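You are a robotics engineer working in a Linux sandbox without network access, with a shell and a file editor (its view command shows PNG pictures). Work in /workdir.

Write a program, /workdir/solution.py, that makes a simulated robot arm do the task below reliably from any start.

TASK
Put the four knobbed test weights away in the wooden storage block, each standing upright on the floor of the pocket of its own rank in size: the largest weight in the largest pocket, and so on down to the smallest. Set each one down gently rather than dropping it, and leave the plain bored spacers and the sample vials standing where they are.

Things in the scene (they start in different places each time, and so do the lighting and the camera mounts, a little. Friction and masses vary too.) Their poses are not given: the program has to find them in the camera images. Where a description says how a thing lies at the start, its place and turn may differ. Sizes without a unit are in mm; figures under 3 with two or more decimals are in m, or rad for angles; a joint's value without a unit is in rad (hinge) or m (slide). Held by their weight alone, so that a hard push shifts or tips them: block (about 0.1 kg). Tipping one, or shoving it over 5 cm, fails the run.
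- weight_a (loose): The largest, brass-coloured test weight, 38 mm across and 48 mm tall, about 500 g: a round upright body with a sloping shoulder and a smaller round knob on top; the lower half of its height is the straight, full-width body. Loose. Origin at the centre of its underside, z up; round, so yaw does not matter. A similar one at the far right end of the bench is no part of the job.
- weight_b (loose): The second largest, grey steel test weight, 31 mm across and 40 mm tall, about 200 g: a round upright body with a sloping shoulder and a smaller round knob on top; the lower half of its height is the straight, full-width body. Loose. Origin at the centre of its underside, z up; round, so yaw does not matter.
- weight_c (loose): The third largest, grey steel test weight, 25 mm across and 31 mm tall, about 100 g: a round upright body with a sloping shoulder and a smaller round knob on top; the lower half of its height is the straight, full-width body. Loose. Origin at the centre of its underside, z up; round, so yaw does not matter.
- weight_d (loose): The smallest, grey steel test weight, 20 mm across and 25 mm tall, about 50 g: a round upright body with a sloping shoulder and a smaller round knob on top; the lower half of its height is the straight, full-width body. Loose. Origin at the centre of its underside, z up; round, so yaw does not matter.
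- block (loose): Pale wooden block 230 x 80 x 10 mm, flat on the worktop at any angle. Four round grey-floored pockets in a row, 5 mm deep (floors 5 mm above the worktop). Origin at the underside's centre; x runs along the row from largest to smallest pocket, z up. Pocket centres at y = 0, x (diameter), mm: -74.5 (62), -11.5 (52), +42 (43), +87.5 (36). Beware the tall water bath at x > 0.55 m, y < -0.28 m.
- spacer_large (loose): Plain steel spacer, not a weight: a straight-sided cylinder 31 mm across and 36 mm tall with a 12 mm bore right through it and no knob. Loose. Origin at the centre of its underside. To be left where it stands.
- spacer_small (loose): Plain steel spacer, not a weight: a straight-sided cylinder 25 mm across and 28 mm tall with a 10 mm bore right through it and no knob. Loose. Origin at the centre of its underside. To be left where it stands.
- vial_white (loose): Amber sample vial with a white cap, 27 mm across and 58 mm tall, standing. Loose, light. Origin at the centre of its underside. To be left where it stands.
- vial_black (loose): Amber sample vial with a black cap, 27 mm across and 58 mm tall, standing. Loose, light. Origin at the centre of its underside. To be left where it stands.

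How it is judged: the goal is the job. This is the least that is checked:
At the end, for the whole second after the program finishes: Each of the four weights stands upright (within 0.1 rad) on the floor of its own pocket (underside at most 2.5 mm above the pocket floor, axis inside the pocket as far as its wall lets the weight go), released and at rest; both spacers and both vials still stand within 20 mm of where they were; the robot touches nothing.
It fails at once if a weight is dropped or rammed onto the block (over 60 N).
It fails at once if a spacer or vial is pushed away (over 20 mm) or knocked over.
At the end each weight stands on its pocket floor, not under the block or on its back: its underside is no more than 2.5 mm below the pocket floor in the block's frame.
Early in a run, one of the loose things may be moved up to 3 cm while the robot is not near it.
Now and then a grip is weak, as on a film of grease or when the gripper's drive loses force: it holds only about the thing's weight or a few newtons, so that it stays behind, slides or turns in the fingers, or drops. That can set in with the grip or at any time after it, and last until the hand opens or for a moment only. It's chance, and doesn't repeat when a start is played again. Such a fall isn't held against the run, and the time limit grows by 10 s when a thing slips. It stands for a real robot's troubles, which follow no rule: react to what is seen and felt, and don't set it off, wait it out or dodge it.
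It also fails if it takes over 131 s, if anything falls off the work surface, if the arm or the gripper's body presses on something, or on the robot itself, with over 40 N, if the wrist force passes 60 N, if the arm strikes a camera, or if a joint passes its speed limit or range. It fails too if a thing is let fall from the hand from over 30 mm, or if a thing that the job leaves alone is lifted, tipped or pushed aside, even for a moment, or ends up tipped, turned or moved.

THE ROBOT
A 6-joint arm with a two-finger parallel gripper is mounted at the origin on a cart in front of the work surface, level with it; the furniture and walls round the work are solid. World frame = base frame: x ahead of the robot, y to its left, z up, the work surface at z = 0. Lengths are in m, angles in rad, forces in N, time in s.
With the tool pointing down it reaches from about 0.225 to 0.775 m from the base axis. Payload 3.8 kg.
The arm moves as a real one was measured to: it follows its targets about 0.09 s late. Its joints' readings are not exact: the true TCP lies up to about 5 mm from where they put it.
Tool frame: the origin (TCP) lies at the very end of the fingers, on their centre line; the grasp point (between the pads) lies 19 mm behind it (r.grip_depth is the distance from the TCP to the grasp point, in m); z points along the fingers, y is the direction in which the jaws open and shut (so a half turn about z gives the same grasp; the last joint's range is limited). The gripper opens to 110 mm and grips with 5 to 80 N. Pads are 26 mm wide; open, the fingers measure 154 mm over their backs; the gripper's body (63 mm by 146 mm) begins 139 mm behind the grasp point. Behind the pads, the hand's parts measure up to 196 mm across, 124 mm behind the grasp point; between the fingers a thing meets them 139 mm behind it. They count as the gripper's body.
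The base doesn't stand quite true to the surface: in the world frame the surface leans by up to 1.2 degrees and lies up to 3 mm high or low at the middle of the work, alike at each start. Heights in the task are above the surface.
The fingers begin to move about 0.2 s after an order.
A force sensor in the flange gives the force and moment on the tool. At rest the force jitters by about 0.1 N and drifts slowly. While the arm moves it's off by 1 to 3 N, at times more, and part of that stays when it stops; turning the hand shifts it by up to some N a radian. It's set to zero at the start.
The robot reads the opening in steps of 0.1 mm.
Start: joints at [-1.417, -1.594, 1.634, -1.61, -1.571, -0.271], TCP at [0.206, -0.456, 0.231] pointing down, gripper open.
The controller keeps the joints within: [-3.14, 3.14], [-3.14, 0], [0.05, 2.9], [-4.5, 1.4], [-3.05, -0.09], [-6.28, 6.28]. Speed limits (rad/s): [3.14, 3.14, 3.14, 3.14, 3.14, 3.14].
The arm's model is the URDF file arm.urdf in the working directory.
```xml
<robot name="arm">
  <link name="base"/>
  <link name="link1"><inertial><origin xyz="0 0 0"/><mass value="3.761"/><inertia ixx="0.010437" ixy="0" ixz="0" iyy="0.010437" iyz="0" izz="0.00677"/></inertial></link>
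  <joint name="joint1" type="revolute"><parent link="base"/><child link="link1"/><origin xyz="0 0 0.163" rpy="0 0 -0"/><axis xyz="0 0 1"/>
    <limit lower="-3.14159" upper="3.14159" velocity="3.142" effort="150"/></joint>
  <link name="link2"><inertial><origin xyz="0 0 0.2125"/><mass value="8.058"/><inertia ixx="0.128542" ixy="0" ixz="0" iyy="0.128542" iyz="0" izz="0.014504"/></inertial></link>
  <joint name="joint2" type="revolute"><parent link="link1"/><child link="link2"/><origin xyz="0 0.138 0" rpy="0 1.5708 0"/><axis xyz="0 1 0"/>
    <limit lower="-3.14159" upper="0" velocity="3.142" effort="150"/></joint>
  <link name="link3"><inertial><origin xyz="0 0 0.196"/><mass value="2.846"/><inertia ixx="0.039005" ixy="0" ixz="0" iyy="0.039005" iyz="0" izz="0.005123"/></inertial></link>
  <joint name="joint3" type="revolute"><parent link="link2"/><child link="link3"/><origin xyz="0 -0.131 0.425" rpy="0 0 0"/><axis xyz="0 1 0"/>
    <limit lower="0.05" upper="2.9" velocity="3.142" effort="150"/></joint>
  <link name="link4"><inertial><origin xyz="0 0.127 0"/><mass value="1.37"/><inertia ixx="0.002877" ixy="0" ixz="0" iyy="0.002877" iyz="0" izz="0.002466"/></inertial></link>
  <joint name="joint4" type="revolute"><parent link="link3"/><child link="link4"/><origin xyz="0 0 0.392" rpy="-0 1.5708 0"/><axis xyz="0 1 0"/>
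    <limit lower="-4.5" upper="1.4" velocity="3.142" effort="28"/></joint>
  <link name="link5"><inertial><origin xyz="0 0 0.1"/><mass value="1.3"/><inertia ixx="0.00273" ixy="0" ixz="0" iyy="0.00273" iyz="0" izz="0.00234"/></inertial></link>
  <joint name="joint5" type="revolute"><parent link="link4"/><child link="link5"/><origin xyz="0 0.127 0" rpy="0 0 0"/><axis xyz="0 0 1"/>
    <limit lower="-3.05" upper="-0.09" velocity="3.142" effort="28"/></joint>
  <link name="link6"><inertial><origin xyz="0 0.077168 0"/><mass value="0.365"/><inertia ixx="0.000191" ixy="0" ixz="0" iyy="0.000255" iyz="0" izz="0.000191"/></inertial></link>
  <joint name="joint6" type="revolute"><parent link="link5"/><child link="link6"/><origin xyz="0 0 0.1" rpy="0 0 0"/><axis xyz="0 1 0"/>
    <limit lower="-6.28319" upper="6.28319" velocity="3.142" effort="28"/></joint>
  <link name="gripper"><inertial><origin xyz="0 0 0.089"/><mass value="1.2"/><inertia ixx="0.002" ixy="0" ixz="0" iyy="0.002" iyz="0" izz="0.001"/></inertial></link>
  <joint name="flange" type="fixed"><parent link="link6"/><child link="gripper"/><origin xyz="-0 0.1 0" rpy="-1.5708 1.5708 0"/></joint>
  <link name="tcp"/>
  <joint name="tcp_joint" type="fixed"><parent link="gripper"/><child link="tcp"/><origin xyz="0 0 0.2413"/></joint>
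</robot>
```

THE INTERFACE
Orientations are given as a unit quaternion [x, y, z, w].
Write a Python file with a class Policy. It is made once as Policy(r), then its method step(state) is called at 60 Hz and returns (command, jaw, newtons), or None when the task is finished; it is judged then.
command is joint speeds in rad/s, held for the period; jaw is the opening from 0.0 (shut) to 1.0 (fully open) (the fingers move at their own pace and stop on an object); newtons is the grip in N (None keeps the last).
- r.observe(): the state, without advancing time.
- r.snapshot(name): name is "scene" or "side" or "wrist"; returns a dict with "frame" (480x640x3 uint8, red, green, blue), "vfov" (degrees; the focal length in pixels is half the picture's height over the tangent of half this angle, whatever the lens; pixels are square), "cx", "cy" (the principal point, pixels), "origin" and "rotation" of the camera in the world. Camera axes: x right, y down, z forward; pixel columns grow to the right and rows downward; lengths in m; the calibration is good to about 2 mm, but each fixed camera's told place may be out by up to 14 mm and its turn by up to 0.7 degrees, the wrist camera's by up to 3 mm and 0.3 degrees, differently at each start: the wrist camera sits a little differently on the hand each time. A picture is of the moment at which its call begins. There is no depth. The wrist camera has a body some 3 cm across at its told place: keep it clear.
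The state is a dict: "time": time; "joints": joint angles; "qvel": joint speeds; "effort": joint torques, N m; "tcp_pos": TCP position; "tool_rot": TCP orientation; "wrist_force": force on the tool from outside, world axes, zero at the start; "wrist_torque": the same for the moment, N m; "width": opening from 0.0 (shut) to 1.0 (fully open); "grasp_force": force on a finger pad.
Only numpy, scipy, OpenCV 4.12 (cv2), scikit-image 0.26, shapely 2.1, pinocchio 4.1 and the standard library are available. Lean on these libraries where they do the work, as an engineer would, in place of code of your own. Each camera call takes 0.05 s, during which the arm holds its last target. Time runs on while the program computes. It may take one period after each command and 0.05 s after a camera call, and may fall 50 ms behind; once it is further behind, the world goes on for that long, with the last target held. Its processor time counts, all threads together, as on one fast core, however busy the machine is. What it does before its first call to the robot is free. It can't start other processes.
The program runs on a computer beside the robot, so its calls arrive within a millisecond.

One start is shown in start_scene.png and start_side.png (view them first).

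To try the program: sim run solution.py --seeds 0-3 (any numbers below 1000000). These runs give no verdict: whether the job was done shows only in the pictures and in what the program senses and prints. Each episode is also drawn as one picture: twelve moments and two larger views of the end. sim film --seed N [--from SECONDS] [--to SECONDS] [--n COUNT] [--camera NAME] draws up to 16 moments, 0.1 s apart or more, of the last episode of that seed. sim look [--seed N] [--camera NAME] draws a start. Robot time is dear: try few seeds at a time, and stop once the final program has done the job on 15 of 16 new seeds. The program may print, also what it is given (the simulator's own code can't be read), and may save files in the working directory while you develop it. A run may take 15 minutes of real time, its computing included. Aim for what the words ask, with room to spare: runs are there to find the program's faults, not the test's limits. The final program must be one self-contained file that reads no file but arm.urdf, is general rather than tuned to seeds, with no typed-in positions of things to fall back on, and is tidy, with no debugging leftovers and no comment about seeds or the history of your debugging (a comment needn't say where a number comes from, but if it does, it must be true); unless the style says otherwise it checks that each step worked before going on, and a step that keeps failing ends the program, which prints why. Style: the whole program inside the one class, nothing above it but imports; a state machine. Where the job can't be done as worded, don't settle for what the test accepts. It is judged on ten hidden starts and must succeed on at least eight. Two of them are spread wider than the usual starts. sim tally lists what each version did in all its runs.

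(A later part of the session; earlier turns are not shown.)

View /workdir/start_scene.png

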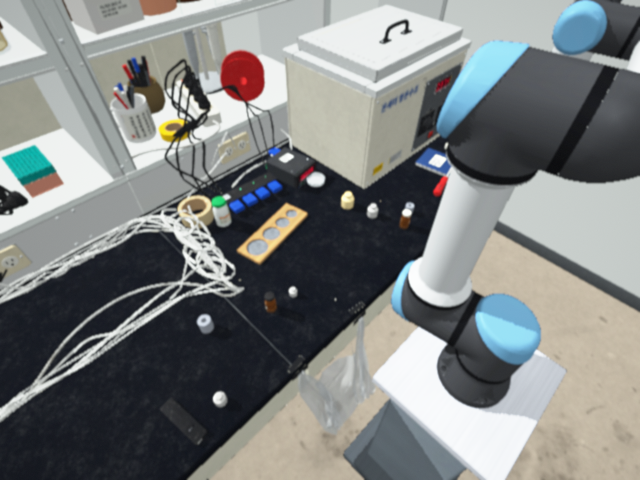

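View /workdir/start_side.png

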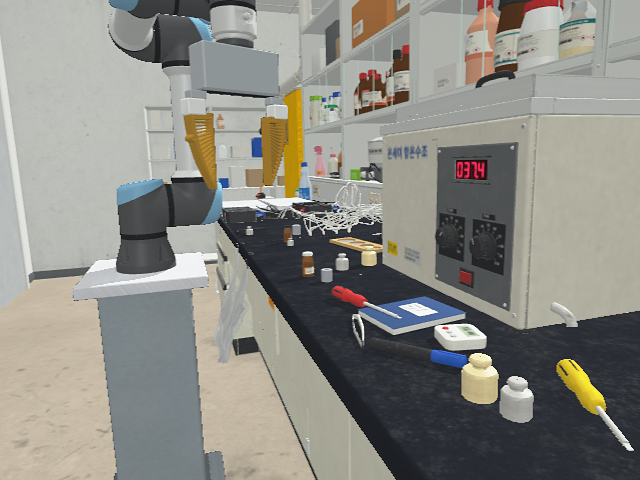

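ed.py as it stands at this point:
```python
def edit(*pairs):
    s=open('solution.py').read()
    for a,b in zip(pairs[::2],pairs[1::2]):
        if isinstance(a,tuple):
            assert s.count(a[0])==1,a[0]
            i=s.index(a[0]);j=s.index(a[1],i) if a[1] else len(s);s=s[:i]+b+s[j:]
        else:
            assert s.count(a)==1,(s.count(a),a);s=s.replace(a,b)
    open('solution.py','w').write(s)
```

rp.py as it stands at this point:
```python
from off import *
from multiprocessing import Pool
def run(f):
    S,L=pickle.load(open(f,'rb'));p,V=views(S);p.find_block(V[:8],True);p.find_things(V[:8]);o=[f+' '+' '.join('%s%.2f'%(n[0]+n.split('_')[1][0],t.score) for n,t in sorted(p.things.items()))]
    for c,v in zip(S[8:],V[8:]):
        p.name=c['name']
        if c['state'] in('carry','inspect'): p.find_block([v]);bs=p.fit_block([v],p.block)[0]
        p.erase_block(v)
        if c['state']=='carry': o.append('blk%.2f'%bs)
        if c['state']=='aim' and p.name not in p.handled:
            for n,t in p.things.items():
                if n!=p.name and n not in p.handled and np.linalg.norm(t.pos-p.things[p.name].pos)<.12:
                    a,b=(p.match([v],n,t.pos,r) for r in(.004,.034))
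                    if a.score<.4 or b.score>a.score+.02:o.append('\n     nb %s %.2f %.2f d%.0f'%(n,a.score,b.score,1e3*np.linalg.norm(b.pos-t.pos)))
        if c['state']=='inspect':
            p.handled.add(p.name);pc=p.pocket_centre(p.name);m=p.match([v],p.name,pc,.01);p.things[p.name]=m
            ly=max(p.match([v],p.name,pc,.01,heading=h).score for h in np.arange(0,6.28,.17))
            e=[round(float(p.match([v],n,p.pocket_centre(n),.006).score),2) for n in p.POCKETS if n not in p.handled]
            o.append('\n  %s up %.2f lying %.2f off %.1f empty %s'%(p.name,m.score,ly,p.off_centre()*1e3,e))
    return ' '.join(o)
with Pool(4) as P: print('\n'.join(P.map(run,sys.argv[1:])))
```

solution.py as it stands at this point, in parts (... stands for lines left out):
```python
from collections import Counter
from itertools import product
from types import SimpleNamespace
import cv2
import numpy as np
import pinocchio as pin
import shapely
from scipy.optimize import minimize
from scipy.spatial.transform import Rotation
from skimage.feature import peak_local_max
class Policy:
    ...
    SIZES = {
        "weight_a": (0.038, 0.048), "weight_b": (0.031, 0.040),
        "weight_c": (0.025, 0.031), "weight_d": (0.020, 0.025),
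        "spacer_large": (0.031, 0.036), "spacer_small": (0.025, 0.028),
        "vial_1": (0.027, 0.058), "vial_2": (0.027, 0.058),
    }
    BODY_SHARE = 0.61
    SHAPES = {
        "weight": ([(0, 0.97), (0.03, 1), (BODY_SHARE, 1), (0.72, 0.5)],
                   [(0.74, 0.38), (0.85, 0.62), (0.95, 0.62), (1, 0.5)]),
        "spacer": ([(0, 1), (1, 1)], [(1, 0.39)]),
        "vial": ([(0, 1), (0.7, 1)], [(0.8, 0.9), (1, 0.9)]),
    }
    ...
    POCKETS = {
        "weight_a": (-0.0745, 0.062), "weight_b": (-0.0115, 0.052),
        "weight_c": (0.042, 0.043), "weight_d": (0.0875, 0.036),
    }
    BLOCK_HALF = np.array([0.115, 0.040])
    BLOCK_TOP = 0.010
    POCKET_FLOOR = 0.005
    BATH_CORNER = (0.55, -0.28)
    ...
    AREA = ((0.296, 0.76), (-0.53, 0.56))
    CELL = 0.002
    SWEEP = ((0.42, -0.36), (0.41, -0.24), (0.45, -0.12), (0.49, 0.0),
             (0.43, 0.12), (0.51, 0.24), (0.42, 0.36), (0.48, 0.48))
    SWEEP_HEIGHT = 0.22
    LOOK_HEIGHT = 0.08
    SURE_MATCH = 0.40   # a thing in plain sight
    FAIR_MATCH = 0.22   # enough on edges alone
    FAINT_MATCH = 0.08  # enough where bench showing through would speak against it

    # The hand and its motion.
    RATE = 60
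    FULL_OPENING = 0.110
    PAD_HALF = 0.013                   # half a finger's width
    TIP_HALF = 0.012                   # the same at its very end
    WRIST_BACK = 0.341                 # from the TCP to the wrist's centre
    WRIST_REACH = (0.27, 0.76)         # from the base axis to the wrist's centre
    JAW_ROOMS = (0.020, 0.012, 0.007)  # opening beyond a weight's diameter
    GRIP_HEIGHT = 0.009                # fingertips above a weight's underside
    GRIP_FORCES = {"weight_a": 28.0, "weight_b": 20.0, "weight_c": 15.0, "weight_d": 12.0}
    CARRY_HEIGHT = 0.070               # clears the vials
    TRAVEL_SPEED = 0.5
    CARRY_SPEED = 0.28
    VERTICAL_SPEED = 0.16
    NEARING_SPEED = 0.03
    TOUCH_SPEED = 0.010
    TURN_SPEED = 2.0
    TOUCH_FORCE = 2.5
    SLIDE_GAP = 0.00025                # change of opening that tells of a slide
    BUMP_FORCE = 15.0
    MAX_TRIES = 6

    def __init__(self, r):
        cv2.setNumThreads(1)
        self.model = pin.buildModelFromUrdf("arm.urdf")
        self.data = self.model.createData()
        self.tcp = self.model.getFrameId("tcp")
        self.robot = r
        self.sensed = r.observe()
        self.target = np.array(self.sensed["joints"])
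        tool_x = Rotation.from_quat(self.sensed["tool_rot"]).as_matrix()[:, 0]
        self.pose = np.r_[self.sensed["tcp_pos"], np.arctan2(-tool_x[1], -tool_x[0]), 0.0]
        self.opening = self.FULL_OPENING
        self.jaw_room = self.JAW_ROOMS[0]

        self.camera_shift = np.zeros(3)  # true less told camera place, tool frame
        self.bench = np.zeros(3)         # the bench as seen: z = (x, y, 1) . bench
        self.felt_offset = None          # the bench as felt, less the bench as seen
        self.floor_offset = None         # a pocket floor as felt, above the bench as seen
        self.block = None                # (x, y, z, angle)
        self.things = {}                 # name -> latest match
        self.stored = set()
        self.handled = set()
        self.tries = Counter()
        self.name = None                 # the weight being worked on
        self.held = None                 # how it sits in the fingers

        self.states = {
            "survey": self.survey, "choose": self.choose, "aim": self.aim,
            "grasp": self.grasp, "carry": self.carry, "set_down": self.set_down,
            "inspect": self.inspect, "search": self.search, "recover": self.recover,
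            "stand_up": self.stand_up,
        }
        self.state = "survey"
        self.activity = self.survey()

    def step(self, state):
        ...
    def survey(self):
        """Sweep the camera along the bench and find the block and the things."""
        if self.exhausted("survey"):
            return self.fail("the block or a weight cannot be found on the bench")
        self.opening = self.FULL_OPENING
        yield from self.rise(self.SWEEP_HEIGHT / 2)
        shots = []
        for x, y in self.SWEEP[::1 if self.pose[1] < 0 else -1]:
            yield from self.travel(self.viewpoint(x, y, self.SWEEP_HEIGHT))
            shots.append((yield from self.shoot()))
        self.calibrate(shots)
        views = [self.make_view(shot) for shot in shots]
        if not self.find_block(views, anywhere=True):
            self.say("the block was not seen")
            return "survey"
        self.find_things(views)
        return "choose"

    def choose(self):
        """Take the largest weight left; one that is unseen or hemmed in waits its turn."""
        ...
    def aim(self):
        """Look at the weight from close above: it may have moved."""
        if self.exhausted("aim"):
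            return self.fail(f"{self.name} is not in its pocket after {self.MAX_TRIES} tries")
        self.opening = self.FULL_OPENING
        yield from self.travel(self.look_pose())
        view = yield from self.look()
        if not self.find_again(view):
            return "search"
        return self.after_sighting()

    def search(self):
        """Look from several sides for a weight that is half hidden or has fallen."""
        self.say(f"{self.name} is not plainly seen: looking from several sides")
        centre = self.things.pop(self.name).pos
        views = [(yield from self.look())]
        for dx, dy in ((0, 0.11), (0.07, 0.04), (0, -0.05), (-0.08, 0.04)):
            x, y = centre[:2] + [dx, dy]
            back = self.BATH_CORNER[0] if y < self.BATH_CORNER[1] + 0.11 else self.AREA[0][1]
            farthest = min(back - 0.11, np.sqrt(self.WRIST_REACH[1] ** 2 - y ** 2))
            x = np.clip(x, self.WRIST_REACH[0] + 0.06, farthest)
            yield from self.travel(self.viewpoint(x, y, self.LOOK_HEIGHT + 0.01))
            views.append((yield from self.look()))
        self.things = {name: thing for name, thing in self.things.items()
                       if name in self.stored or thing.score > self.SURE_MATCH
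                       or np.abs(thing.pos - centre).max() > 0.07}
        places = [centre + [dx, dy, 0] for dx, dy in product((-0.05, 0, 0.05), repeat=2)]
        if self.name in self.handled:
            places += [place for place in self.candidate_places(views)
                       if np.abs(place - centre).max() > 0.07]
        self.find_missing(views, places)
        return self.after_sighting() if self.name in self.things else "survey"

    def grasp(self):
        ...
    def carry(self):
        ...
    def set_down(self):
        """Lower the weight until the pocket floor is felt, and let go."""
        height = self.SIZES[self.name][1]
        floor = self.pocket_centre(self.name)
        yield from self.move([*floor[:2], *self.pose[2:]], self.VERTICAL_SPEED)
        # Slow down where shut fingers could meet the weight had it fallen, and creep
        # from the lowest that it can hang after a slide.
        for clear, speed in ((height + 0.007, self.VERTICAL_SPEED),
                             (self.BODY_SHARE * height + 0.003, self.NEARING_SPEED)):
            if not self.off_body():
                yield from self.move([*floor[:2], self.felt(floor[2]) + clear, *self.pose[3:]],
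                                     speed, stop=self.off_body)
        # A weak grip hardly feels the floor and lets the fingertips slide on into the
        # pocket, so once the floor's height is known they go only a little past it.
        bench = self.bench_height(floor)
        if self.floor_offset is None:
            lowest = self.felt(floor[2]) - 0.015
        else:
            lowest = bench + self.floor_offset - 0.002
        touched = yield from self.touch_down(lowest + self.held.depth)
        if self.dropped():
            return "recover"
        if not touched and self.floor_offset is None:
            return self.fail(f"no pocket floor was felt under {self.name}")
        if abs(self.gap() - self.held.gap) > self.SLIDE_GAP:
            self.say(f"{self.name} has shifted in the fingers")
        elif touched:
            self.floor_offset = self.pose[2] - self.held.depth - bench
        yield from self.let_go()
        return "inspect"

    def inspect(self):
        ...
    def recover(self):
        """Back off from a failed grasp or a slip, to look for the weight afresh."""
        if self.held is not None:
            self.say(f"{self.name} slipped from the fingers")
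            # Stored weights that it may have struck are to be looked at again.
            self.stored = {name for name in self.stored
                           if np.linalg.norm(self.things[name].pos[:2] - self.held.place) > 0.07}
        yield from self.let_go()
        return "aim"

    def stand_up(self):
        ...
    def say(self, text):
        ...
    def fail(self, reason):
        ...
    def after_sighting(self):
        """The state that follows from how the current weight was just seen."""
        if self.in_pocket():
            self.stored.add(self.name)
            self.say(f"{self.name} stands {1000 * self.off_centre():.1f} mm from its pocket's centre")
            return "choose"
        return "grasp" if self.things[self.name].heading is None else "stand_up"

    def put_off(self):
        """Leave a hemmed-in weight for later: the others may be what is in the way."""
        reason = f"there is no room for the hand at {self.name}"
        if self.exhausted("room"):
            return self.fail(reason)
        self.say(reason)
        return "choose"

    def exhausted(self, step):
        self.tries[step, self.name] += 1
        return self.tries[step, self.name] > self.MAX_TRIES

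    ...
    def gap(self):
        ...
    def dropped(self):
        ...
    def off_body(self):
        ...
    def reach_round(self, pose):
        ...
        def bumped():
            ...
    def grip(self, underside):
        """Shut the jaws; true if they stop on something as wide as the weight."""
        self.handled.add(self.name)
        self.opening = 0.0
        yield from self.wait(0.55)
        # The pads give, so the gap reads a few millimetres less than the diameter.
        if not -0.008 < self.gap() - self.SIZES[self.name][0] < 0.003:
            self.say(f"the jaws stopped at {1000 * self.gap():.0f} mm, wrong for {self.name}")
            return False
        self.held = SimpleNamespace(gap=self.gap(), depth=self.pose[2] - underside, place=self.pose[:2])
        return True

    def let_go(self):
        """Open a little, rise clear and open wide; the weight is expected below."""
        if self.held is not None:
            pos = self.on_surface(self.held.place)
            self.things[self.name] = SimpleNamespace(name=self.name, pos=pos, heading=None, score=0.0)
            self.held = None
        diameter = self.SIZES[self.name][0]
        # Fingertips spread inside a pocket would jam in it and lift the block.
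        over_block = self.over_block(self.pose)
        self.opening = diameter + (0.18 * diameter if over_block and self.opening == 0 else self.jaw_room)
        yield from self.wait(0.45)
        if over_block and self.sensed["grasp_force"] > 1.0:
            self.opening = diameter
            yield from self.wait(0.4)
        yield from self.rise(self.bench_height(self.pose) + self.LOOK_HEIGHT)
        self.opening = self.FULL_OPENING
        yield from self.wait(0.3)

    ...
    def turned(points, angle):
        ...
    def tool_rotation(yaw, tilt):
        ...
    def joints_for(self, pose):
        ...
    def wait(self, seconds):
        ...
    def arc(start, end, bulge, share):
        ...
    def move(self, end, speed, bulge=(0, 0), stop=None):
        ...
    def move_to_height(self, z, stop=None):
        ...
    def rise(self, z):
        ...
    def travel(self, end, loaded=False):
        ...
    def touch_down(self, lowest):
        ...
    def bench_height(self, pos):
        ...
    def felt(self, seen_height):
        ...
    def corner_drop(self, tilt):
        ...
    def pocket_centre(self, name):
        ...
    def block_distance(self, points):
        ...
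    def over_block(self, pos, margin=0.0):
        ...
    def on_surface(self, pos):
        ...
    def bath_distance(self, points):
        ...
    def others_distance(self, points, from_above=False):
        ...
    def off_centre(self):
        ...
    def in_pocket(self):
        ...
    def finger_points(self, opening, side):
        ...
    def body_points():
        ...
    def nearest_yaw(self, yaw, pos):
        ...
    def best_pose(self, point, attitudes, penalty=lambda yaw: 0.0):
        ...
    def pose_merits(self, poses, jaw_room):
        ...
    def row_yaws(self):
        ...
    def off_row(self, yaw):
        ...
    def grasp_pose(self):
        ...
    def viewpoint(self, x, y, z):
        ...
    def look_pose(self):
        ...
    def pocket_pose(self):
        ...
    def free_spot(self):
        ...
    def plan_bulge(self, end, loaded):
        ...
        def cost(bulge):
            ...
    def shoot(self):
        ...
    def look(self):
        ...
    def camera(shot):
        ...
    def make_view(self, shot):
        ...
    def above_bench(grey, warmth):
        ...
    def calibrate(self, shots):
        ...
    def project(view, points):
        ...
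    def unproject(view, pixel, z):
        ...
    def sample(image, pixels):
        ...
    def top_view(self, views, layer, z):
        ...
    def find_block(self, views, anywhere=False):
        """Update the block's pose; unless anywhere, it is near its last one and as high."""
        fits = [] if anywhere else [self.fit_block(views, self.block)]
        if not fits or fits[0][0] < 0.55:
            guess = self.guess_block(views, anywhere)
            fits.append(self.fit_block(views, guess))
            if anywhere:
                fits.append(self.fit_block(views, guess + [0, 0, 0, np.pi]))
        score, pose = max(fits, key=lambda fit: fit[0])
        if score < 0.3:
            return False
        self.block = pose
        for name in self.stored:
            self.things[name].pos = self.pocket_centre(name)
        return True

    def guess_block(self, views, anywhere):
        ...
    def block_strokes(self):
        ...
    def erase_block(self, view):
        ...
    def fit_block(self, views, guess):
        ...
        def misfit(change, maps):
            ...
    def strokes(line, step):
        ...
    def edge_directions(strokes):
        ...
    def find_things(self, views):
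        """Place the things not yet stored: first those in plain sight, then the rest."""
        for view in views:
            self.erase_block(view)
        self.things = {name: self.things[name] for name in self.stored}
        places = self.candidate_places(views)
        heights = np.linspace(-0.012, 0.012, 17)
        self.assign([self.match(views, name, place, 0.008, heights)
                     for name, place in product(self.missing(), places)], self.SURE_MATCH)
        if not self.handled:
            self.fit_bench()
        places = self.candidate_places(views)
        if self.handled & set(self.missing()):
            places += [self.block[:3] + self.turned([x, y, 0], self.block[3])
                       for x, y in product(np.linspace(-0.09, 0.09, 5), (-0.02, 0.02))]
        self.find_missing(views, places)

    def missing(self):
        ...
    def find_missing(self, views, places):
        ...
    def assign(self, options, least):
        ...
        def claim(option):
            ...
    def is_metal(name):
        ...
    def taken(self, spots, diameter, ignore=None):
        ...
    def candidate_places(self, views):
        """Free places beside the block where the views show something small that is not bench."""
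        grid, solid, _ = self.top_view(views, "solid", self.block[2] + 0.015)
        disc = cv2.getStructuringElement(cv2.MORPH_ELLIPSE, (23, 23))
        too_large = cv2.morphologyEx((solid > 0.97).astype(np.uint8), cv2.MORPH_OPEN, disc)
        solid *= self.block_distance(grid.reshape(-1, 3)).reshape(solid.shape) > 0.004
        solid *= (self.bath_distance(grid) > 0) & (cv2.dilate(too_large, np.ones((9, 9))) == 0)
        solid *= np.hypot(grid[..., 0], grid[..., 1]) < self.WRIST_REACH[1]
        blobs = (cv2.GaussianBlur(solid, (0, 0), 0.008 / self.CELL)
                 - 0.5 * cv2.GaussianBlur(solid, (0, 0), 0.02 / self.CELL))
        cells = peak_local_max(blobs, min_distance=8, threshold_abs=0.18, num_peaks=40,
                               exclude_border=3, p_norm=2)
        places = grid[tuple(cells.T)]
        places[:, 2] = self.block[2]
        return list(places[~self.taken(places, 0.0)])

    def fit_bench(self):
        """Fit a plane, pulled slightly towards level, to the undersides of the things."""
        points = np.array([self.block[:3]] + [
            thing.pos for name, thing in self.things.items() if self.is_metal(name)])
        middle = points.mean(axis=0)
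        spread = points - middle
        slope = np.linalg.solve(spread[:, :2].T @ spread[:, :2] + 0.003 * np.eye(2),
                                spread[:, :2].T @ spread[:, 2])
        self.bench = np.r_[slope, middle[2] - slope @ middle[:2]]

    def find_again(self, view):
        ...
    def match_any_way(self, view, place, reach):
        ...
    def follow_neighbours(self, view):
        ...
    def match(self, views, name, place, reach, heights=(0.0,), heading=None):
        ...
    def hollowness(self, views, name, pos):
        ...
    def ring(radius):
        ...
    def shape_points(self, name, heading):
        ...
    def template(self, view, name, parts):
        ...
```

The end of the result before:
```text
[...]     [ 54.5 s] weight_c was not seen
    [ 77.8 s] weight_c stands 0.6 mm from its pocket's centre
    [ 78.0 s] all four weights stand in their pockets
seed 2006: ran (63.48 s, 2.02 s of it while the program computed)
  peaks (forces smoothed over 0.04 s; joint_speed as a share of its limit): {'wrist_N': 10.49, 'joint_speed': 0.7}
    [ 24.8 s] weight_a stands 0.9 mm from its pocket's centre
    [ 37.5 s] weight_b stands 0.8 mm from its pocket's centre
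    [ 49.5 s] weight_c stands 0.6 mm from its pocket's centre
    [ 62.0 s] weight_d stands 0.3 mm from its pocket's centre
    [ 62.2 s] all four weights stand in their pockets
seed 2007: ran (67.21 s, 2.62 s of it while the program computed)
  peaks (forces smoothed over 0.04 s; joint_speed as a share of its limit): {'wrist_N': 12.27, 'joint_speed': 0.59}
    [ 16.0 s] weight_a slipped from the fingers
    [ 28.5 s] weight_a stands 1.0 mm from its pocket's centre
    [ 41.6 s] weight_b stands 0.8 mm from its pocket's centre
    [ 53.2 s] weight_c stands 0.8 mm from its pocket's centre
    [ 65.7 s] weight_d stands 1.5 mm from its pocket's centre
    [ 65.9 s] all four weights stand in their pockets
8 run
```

```bash
cd /workdir; cp $(grep "2003 drawn" f1.txt | grep -o '/workdir.*png') m.png; cp $(grep "2000 drawn" f1.txt | grep -o '/workdir.*png') m2.png; sim film --seed 2003 --from 14 --to 22 --n 12 --camera wrist > f.txt;  cp $(grep -o '/workdir.*png' f.txt) m3.png
```

View /workdir/m.png

View /workdir/m3.png

View /workdir/m2.png

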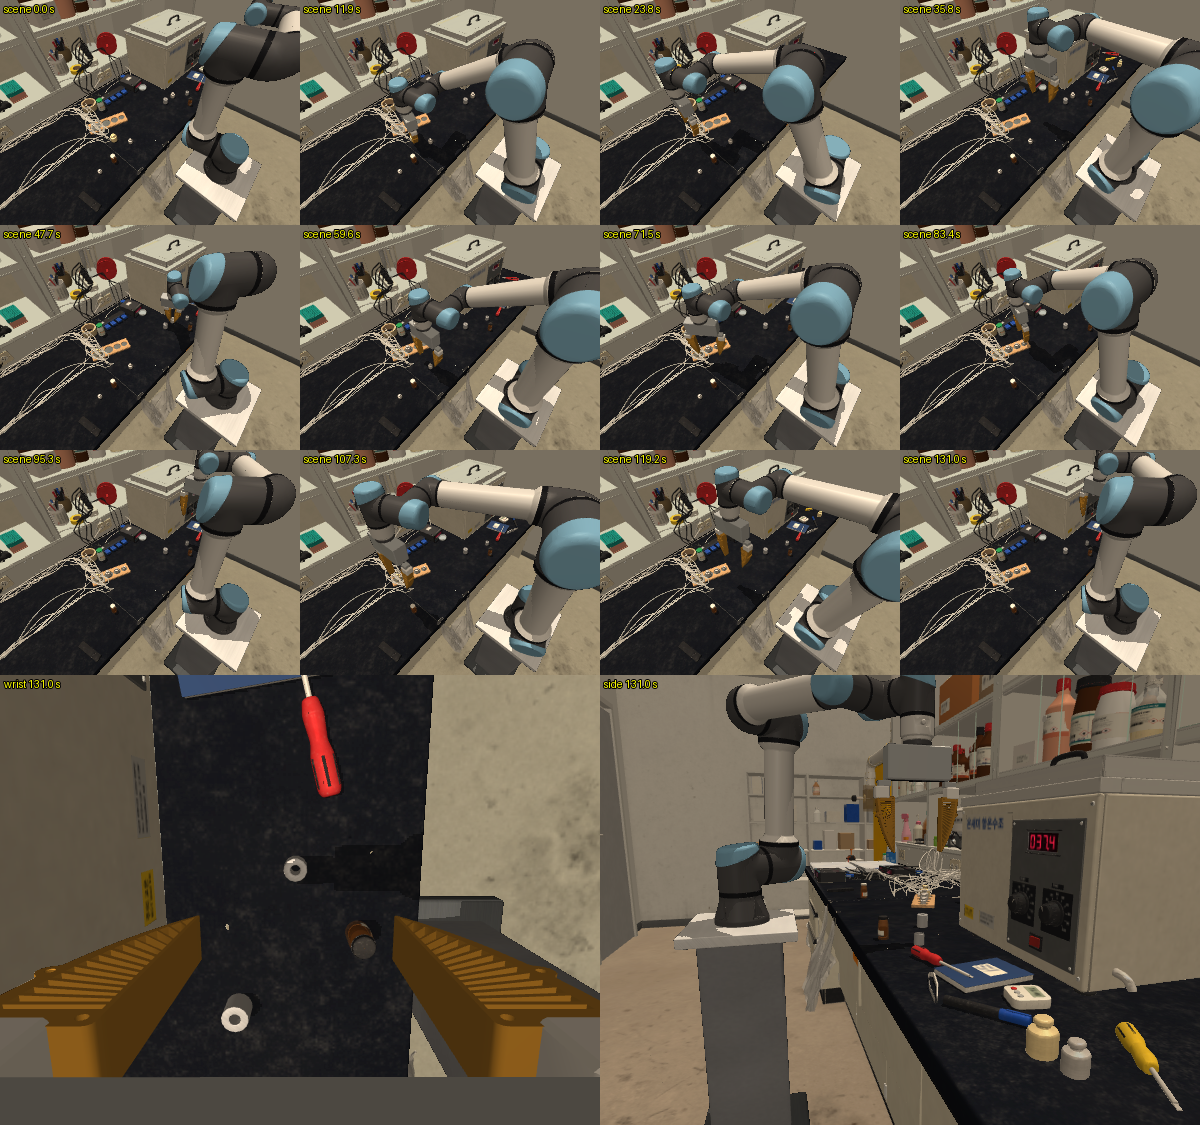

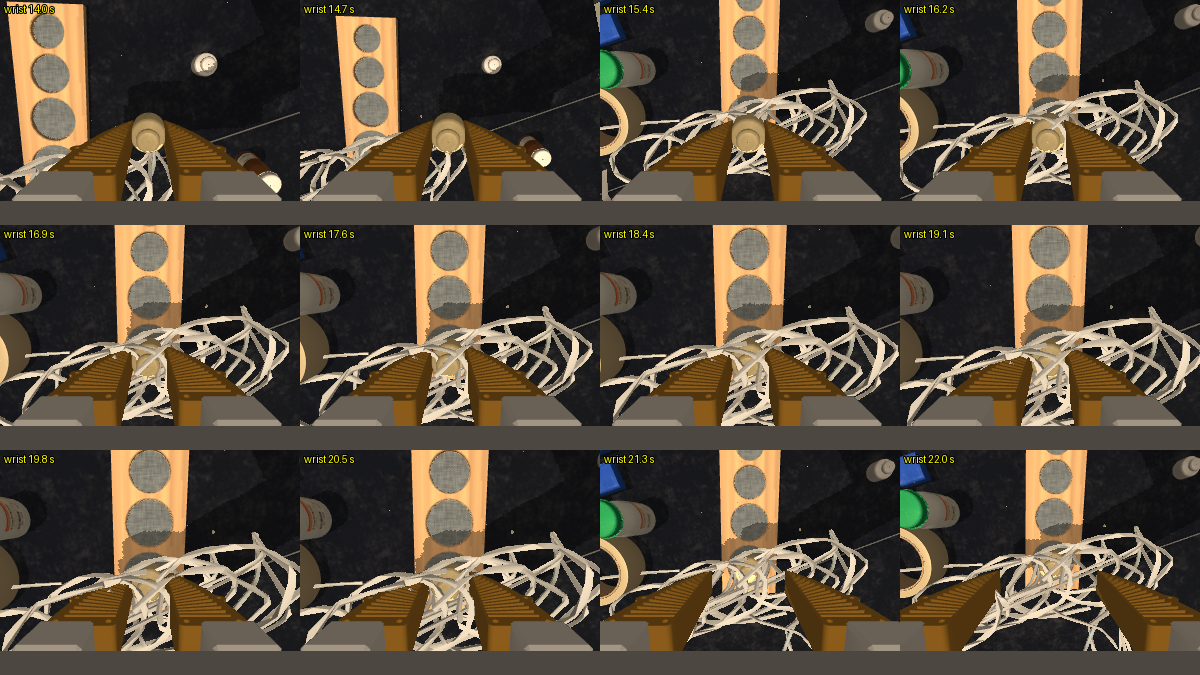

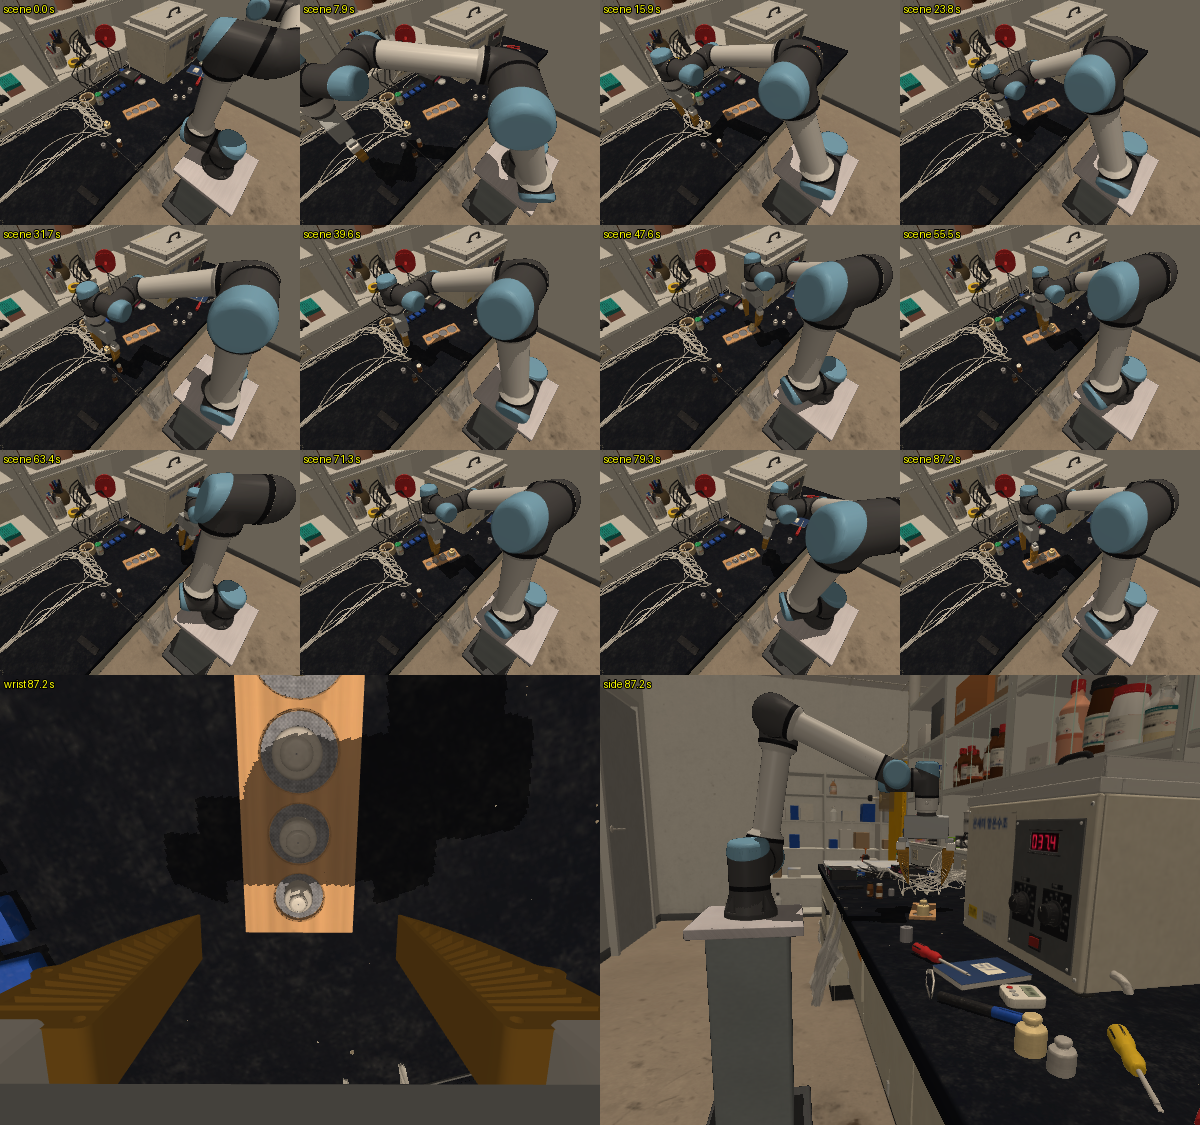

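```bash
cd /workdir; python3 - <<'E'
from ed import edit
edit("        self.stored = set()\n        self.handled = set()\n",'''        self.handled = set()             # weights that the jaws have shut on
        self.seated = set()              # weights felt to land on their pocket's floor
        self.stored = set()              # weights that are done with
''',
'''        yield from self.let_go()
        return "inspect"''','''        if not self.off_body() and self.pose[2] - self.held.depth < self.felt(floor[2]) + 0.006:
            self.seated.add(self.name)
        yield from self.let_go()
        return "inspect"''',
"        self.handled.add(self.name)\n","        self.handled.add(self.name)\n        self.seated.discard(self.name)\n",
'''        return self.after_sighting() if self.name in self.things else "survey"''',
'''        found = self.things.get(self.name)
        if self.name in self.seated and (found is None or found.score < self.FIRM_MATCH):
            self.say(f"{self.name} is mostly hidden, but was felt to land on its pocket's floor")
            self.expect_at(self.pocket_centre(self.name))
            self.stored.add(self.name)
            return "choose"
        return "survey" if found is None else self.after_sighting()''',
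'''            pos = self.on_surface(self.held.place)
            self.things[self.name] = SimpleNamespace(name=self.name, pos=pos, heading=None, score=0.0)
''',"            self.expect_at(self.held.place)\n",
"    def put_off(self",'''    def expect_at(self, place):
        """Note where the current weight should be standing, unseen as yet."""
        self.things[self.name] = SimpleNamespace(
            name=self.name, pos=self.on_surface(place), heading=None, score=0.0)

    def put_off(self''',
"    FAIR_MATCH = ","    FIRM_MATCH = 0.30   # enough for the block, or to overrule what was felt\n    FAIR_MATCH = ",
"        if score < 0.3:","        if score < self.FIRM_MATCH:",
"    MAX_TRIES = 6",'\n    MAX_TRIES = {"survey": 3, "room": 2, "aim": 6}',
"self.name] > self.MAX_TRIES","self.name] > self.MAX_TRIES[step]",
"{self.MAX_TRIES} tries","{self.MAX_TRIES['aim']} tries")
E
cat solution.py wrap.txt > dev.py; sim run dev.py --seeds 2003,2005 > l4.txt;  grep -v "\-> set_down\|-> choose\|printed" l4.txt; OMP_NUM_THREADS=1 python3 off.py $(grep -o "d/run.*pkl" l4.txt)
```

View /workdir/m.png

```text
seed 2003: ran (70.12 s, 7.7 s of it while the program computed)
  peaks (forces smoothed over 0.04 s; joint_speed as a share of its limit): {'wrist_N': 9.5, 'joint_speed': 0.63}
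    d/run_828407928.pkl
    [  0.0 s]   -> survey None  yaw/tilt [-1.15  0.  ]
        sl0.62 ss0.67 v10.93 v20.87 wa0.52 wb0.57 wc0.50 wd0.54 [ 0.5 -2.2  0. ]
    [ 10.3 s]   -> grasp weight_a 0.63 [ 0.522  0.224 -0.006] None yaw/tilt [-1.92  0.  ]
    [ 12.7 s]    touch True z=-3.7 expect -5.9 gap 58.0
    [ 19.6 s]    touch True z=9.0 expect 9.7 gap 34.6
    [ 21.2 s] weight_a is not seen standing in its pocket
    [ 21.2 s]   -> aim weight_a 0.16 [ 0.659  0.237 -0.002] 4.363323129985824 yaw/tilt [-1.95  0.  ]
    [ 21.9 s] weight_a is not plainly seen: looking from several sides
    [ 21.9 s]   -> search weight_a  yaw/tilt [-1.92  0.  ]
    [ 26.6 s] weight_a is mostly hidden, but was felt to land on its pocket's floor
        sl0.62 ss0.67 v10.93 v20.87 wa0.00 wb0.57 wc0.50 wd0.54 [ 0.5 -2.2  0. ]
    [ 33.0 s]   -> grasp weight_b 0.62 [ 0.484 -0.281 -0.002] None yaw/tilt [-4.02  0.12]
    [ 35.5 s]    touch True z=2.5 expect -0.1 gap 51.0
    [ 43.5 s]    touch True z=11.7 expect 12.3 gap 27.6
    [ 45.1 s] weight_b stands 1.2 mm from its pocket's centre
    [ 46.3 s]   -> grasp weight_c 0.65 [ 0.44   0.176 -0.005] None yaw/tilt [-1.92  0.  ]
    [ 48.4 s]    touch True z=-2.6 expect -2.8 gap 45.0
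    [ 54.1 s]    touch True z=10.0 expect 9.5 gap 21.5
    [ 55.7 s] weight_c stands 0.9 mm from its pocket's centre
    [ 58.0 s]   -> grasp weight_d 0.60 [ 0.428  0.39  -0.006] None yaw/tilt [1.05 0.  ]
    [ 60.2 s]    touch True z=-3.9 expect -3.7 gap 40.0
    [ 67.0 s]    touch True z=10.4 expect 9.3 gap 16.4
    [ 68.6 s] weight_d stands 0.7 mm from its pocket's centre
    [ 68.7 s] all four weights stand in their pockets
seed 2005: ran (74.18 s, 4.42 s of it while the program computed)
  peaks (forces smoothed over 0.04 s; joint_speed as a share of its limit): {'wrist_N': 10.88, 'joint_speed': 0.63}
    d/run_828401266.pkl
    [  0.0 s]   -> survey None  yaw/tilt [-1.15  0.  ]
        sl0.61 ss0.51 v10.89 v20.78 wa0.66 wb0.58 wd0.55 [ 2.1  0.9 -0. ]
    [ 11.2 s]   -> grasp weight_a 0.66 [ 0.431  0.249 -0.004] None yaw/tilt [-1.75  0.  ]
    [ 13.7 s]    touch True z=-3.0 expect -3.8 gap 58.0
    [ 21.9 s]    touch True z=10.7 expect 11.1 gap 34.2
    [ 23.5 s] weight_a stands 1.0 mm from its pocket's centre
    [ 25.1 s]   -> grasp weight_b 0.61 [ 0.512 -0.299 -0.   ] None yaw/tilt [-3.14  0.12]
    [ 27.6 s]    touch True z=1.3 expect 0.8 gap 51.0
    [ 34.8 s]    touch True z=12.2 expect 11.6 gap 27.4
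    [ 36.4 s] weight_b stands 0.9 mm from its pocket's centre
    [ 39.8 s]   -> grasp weight_d 0.61 [ 0.417 -0.302  0.001] None yaw/tilt [0.52 0.  ]
    [ 42.0 s]    touch True z=1.3 expect 1.3 gap 40.0
    [ 47.4 s]    touch True z=12.2 expect 10.1 gap 16.4
    [ 49.0 s] weight_d stands 0.4 mm from its pocket's centre
    [ 49.2 s] weight_c was not seen
        sl0.64 ss0.51 v10.88 v20.78 wa0.62 wb0.36 wc0.61 wd0.48 [ 2.1  1.1 -0. ]
    [ 61.7 s]   -> grasp weight_c 0.71 [ 0.341 -0.383  0.003] None yaw/tilt [-2.44  0.  ]
    [ 64.0 s]    touch True z=2.7 expect 3.2 gap 45.0
    [ 71.0 s]    touch True z=11.8 expect 9.7 gap 21.5
    [ 72.6 s] weight_c stands 1.0 mm from its pocket's centre
    [ 72.8 s] all four weights stand in their pockets
seed 2003 drawn, picture: /workdir/pics/film_49_2003.png
seed 2005 drawn, picture: /workdir/pics/film_49_2005.png
2 run
d/run_828407928.pkl shift [ 0.535  -2.2047  0.0003] block [ 0.6214  0.166  -0.0065  4.3364] 0.42 bench [-0.0128 -0.0061  0.0022] t [0.1294 0.4442 1.1078]
   12 [('sl', 0.62, 0.48, [488, -200, -4]), ('ss', 0.67, 0.62, [423, -363, -1]), ('v1', 0.93, -0.01, [353, -289, -4]), ('v2', 0.87, -0.0, [423, 310, -4]), ('wa', 0.52, -0.07, [524, 224, -7]), ('wb', 0.57, -0.05, [485, -279, -2]), ('wc', 0.5, -0.12, [441, 177, -5]), ('wd', 0.54, -0.08, [431, 393, -5])]
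d/run_828401266.pkl shift [ 2.1143  0.8537 -0.0003] block [ 0.5972 -0.0524 -0.0037  3.6967] 0.64 bench [-0.0161 -0.0093  0.0054] t [0.1456 0.4282 1.8045]
   22 [('sl', 0.61, 0.54, [333, -260, 2]), ('ss', 0.51, 0.62, [443, 186, -4]), ('v1', 0.89, 0.0, [430, 324, -4]), ('v2', 0.78, -0.02, [508, 348, -5]), ('wa', 0.66, -0.05, [432, 250, -4]), ('wb', 0.58, -0.1, [511, -300, -1]), ('wd', 0.55, -0.06, [418, -302, 2])]
```

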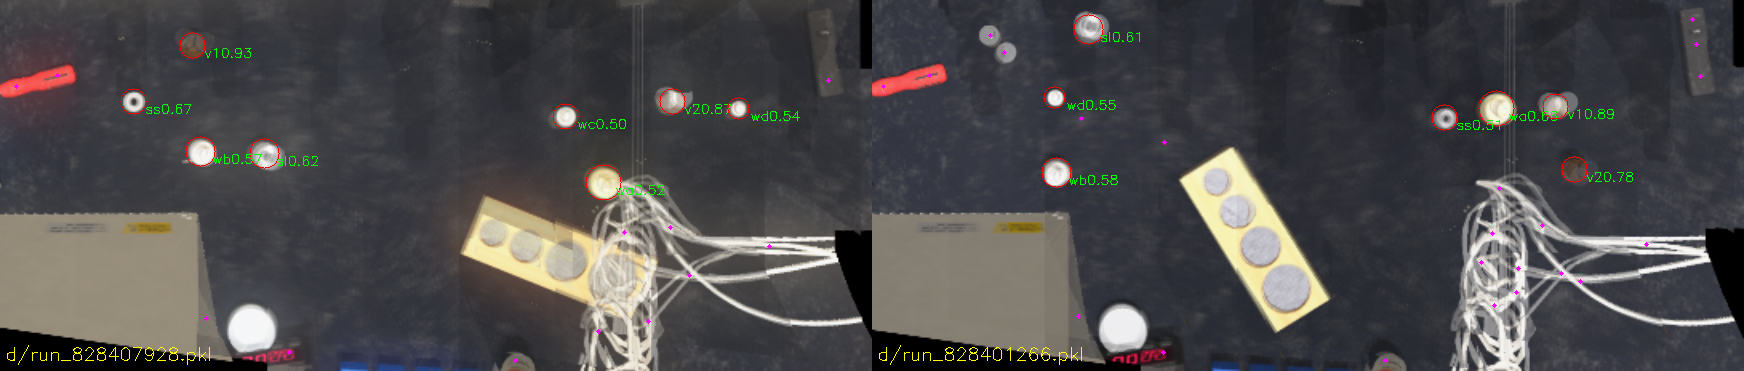

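```bash
cd /workdir; python3 - <<'E'
from ed import edit
edit('''        self.find_things(views)
''','''        self.find_things(views)
        if self.missing() and self.tries.total() == 1:
            self.say(f"{', '.join(self.missing())} not seen: sweeping once more")
            return "survey"
''',
'''            self.fit_bench()
''','''            self.fit_bench()
        # A block moved during the sweep seems to lie at a false height.
        bench = self.bench_height(self.block)
        self.block[2] = np.clip(self.block[2], bench - 0.002, bench + 0.002)
''',
'"solid", self.block[2] + 0.015)','"solid", self.bench_height(self.block) + 0.014)',
"places[:, 2] = self.block[2]","places[:, 2] = [self.bench_height(place) for place in places]",
"        middle = points.mean(axis=0)\n","        typical = np.median(points[:, 2])\n        points[:, 2] = np.clip(points[:, 2], typical - 0.008, typical + 0.008)\n        middle = points.mean(axis=0)\n")
E
OMP_NUM_THREADS=1 python3 rp.py d/run_5* d/run_6* d/run_8* d/run_188* d/run_189* | grep "^d/\|Error" | cut -c1-90; md5sum solution.py; sim run solution.py --seeds 3000-3007 > f2.txt; grep -v "printed\|drawn" f2.txt
```

```text
e97b86f950aa7f78e84b484a2281438b  solution.py
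seed 3000: ran (60.21 s, 2.49 s of it while the program computed)
  peaks (forces smoothed over 0.04 s; joint_speed as a share of its limit): {'wrist_N': 9.17, 'joint_speed': 0.62}
    [ 23.1 s] weight_a stands 1.8 mm from its pocket's centre
    [ 35.6 s] weight_b stands 1.1 mm from its pocket's centre
    [ 47.5 s] weight_c stands 1.1 mm from its pocket's centre
    [ 58.8 s] weight_d stands 0.4 mm from its pocket's centre
    [ 58.9 s] all four weights stand in their pockets
seed 3001: ran (65.68 s, 2.73 s of it while the program computed)
  peaks (forces smoothed over 0.04 s; joint_speed as a share of its limit): {'wrist_N': 11.15, 'joint_speed': 0.65}
    [ 23.4 s] weight_a stands 0.3 mm from its pocket's centre
    [ 24.7 s] weight_b is not plainly seen: looking from several sides
    [ 41.1 s] weight_b stands 4.0 mm from its pocket's centre
    [ 53.0 s] weight_c stands 1.1 mm from its pocket's centre
    [ 64.2 s] weight_d stands 0.3 mm from its pocket's centre
    [ 64.4 s] all four weights stand in their pockets
seed 3002: ran (66.82 s, 2.95 s of it while the program computed)
  peaks (forces smoothed over 0.04 s; joint_speed as a share of its limit): {'wrist_N': 12.13, 'joint_speed': 0.66}
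    [ 25.6 s] weight_a stands 0.7 mm from its pocket's centre
    [ 38.9 s] weight_b stands 0.5 mm from its pocket's centre
    [ 43.7 s] weight_c slipped from the fingers
    [ 55.1 s] weight_c stands 1.2 mm from its pocket's centre
    [ 65.3 s] weight_d stands 1.3 mm from its pocket's centre
    [ 65.5 s] all four weights stand in their pockets
seed 3003: ran (63.03 s, 2.47 s of it while the program computed)
  peaks (forces smoothed over 0.04 s; joint_speed as a share of its limit): {'wrist_N': 11.3, 'joint_speed': 0.57}
    [ 22.9 s] weight_a stands 0.7 mm from its pocket's centre
    [ 35.5 s] weight_b stands 0.6 mm from its pocket's centre
    [ 48.1 s] weight_c stands 1.1 mm from its pocket's centre
    [ 61.6 s] weight_d stands 1.4 mm from its pocket's centre
    [ 61.7 s] all four weights stand in their pockets
seed 3004: ran (64.73 s, 2.66 s of it while the program computed)
  peaks (forces smoothed over 0.04 s; joint_speed as a share of its limit): {'wrist_N': 10.38, 'joint_speed': 0.65}
    [ 24.9 s] weight_a stands 1.7 mm from its pocket's centre
    [ 37.8 s] weight_b stands 1.1 mm from its pocket's centre
    [ 51.9 s] weight_c stands 2.0 mm from its pocket's centre
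    [ 63.3 s] weight_d stands 1.3 mm from its pocket's centre
    [ 63.4 s] all four weights stand in their pockets
seed 3005: ran (79.18 s, 3.96 s of it while the program computed)
  peaks (forces smoothed over 0.04 s; joint_speed as a share of its limit): {'wrist_N': 7.96, 'joint_speed': 0.64}
    [ 21.7 s] weight_a has shifted in the fingers
    [ 23.3 s] weight_a stands 0.2 mm from its pocket's centre
    [ 37.1 s] weight_b stands 1.0 mm from its pocket's centre
    [ 49.2 s] weight_c stands 0.3 mm from its pocket's centre
    [ 51.9 s] weight_d is not plainly seen: looking from several sides
    [ 77.7 s] weight_d stands 1.2 mm from its pocket's centre
    [ 77.9 s] all four weights stand in their pockets
seed 3006: ran (69.04 s, 2.52 s of it while the program computed)
  peaks (forces smoothed over 0.04 s; joint_speed as a share of its limit): {'wrist_N': 8.96, 'joint_speed': 0.64}
    [ 11.3 s] weight_a is not plainly seen: looking from several sides
    [ 27.6 s] weight_a has shifted in the fingers
    [ 29.2 s] weight_a stands 1.7 mm from its pocket's centre
    [ 40.8 s] weight_b stands 0.5 mm from its pocket's centre
    [ 53.3 s] weight_c stands 0.4 mm from its pocket's centre
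    [ 66.0 s] weight_d has shifted in the fingers
    [ 67.6 s] weight_d stands 0.1 mm from its pocket's centre
    [ 67.7 s] all four weights stand in their pockets
seed 3007: ran (71.27 s, 3.12 s of it while the program computed)
  peaks (forces smoothed over 0.04 s; joint_speed as a share of its limit): {'wrist_N': 11.13, 'joint_speed': 0.65}
    [ 11.8 s] weight_a is not plainly seen: looking from several sides
    [ 30.7 s] weight_a stands 0.2 mm from its pocket's centre
    [ 44.3 s] weight_b stands 1.1 mm from its pocket's centre
    [ 55.8 s] weight_c stands 0.6 mm from its pocket's centre
    [ 69.8 s] weight_d stands 0.2 mm from its pocket's centre
    [ 70.0 s] all four weights stand in their pockets
8 run
multiprocessing.pool.RemoteTraceback: 
"""
Traceback (most recent call last):
  File "/workdir/rp.py", line 12, in run
    if n!=p.name and n not in p.handled and np.linalg.norm(t.pos-p.things[p.name].pos)<.12:
                                                                 ~~~~~~~~^^^^^^^^
KeyError: 'weight_c'
"""

The above exception was the direct cause of the following exception:

Traceback (most recent call last):
  File "/workdir/rp.py", line 21, in <module>
    with Pool(4) as P: print('\n'.join(P.map(run,sys.argv[1:])))
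                                       ~~~~~^^^^^^^^^^^^^^^^^^
KeyError: 'weight_c'
```

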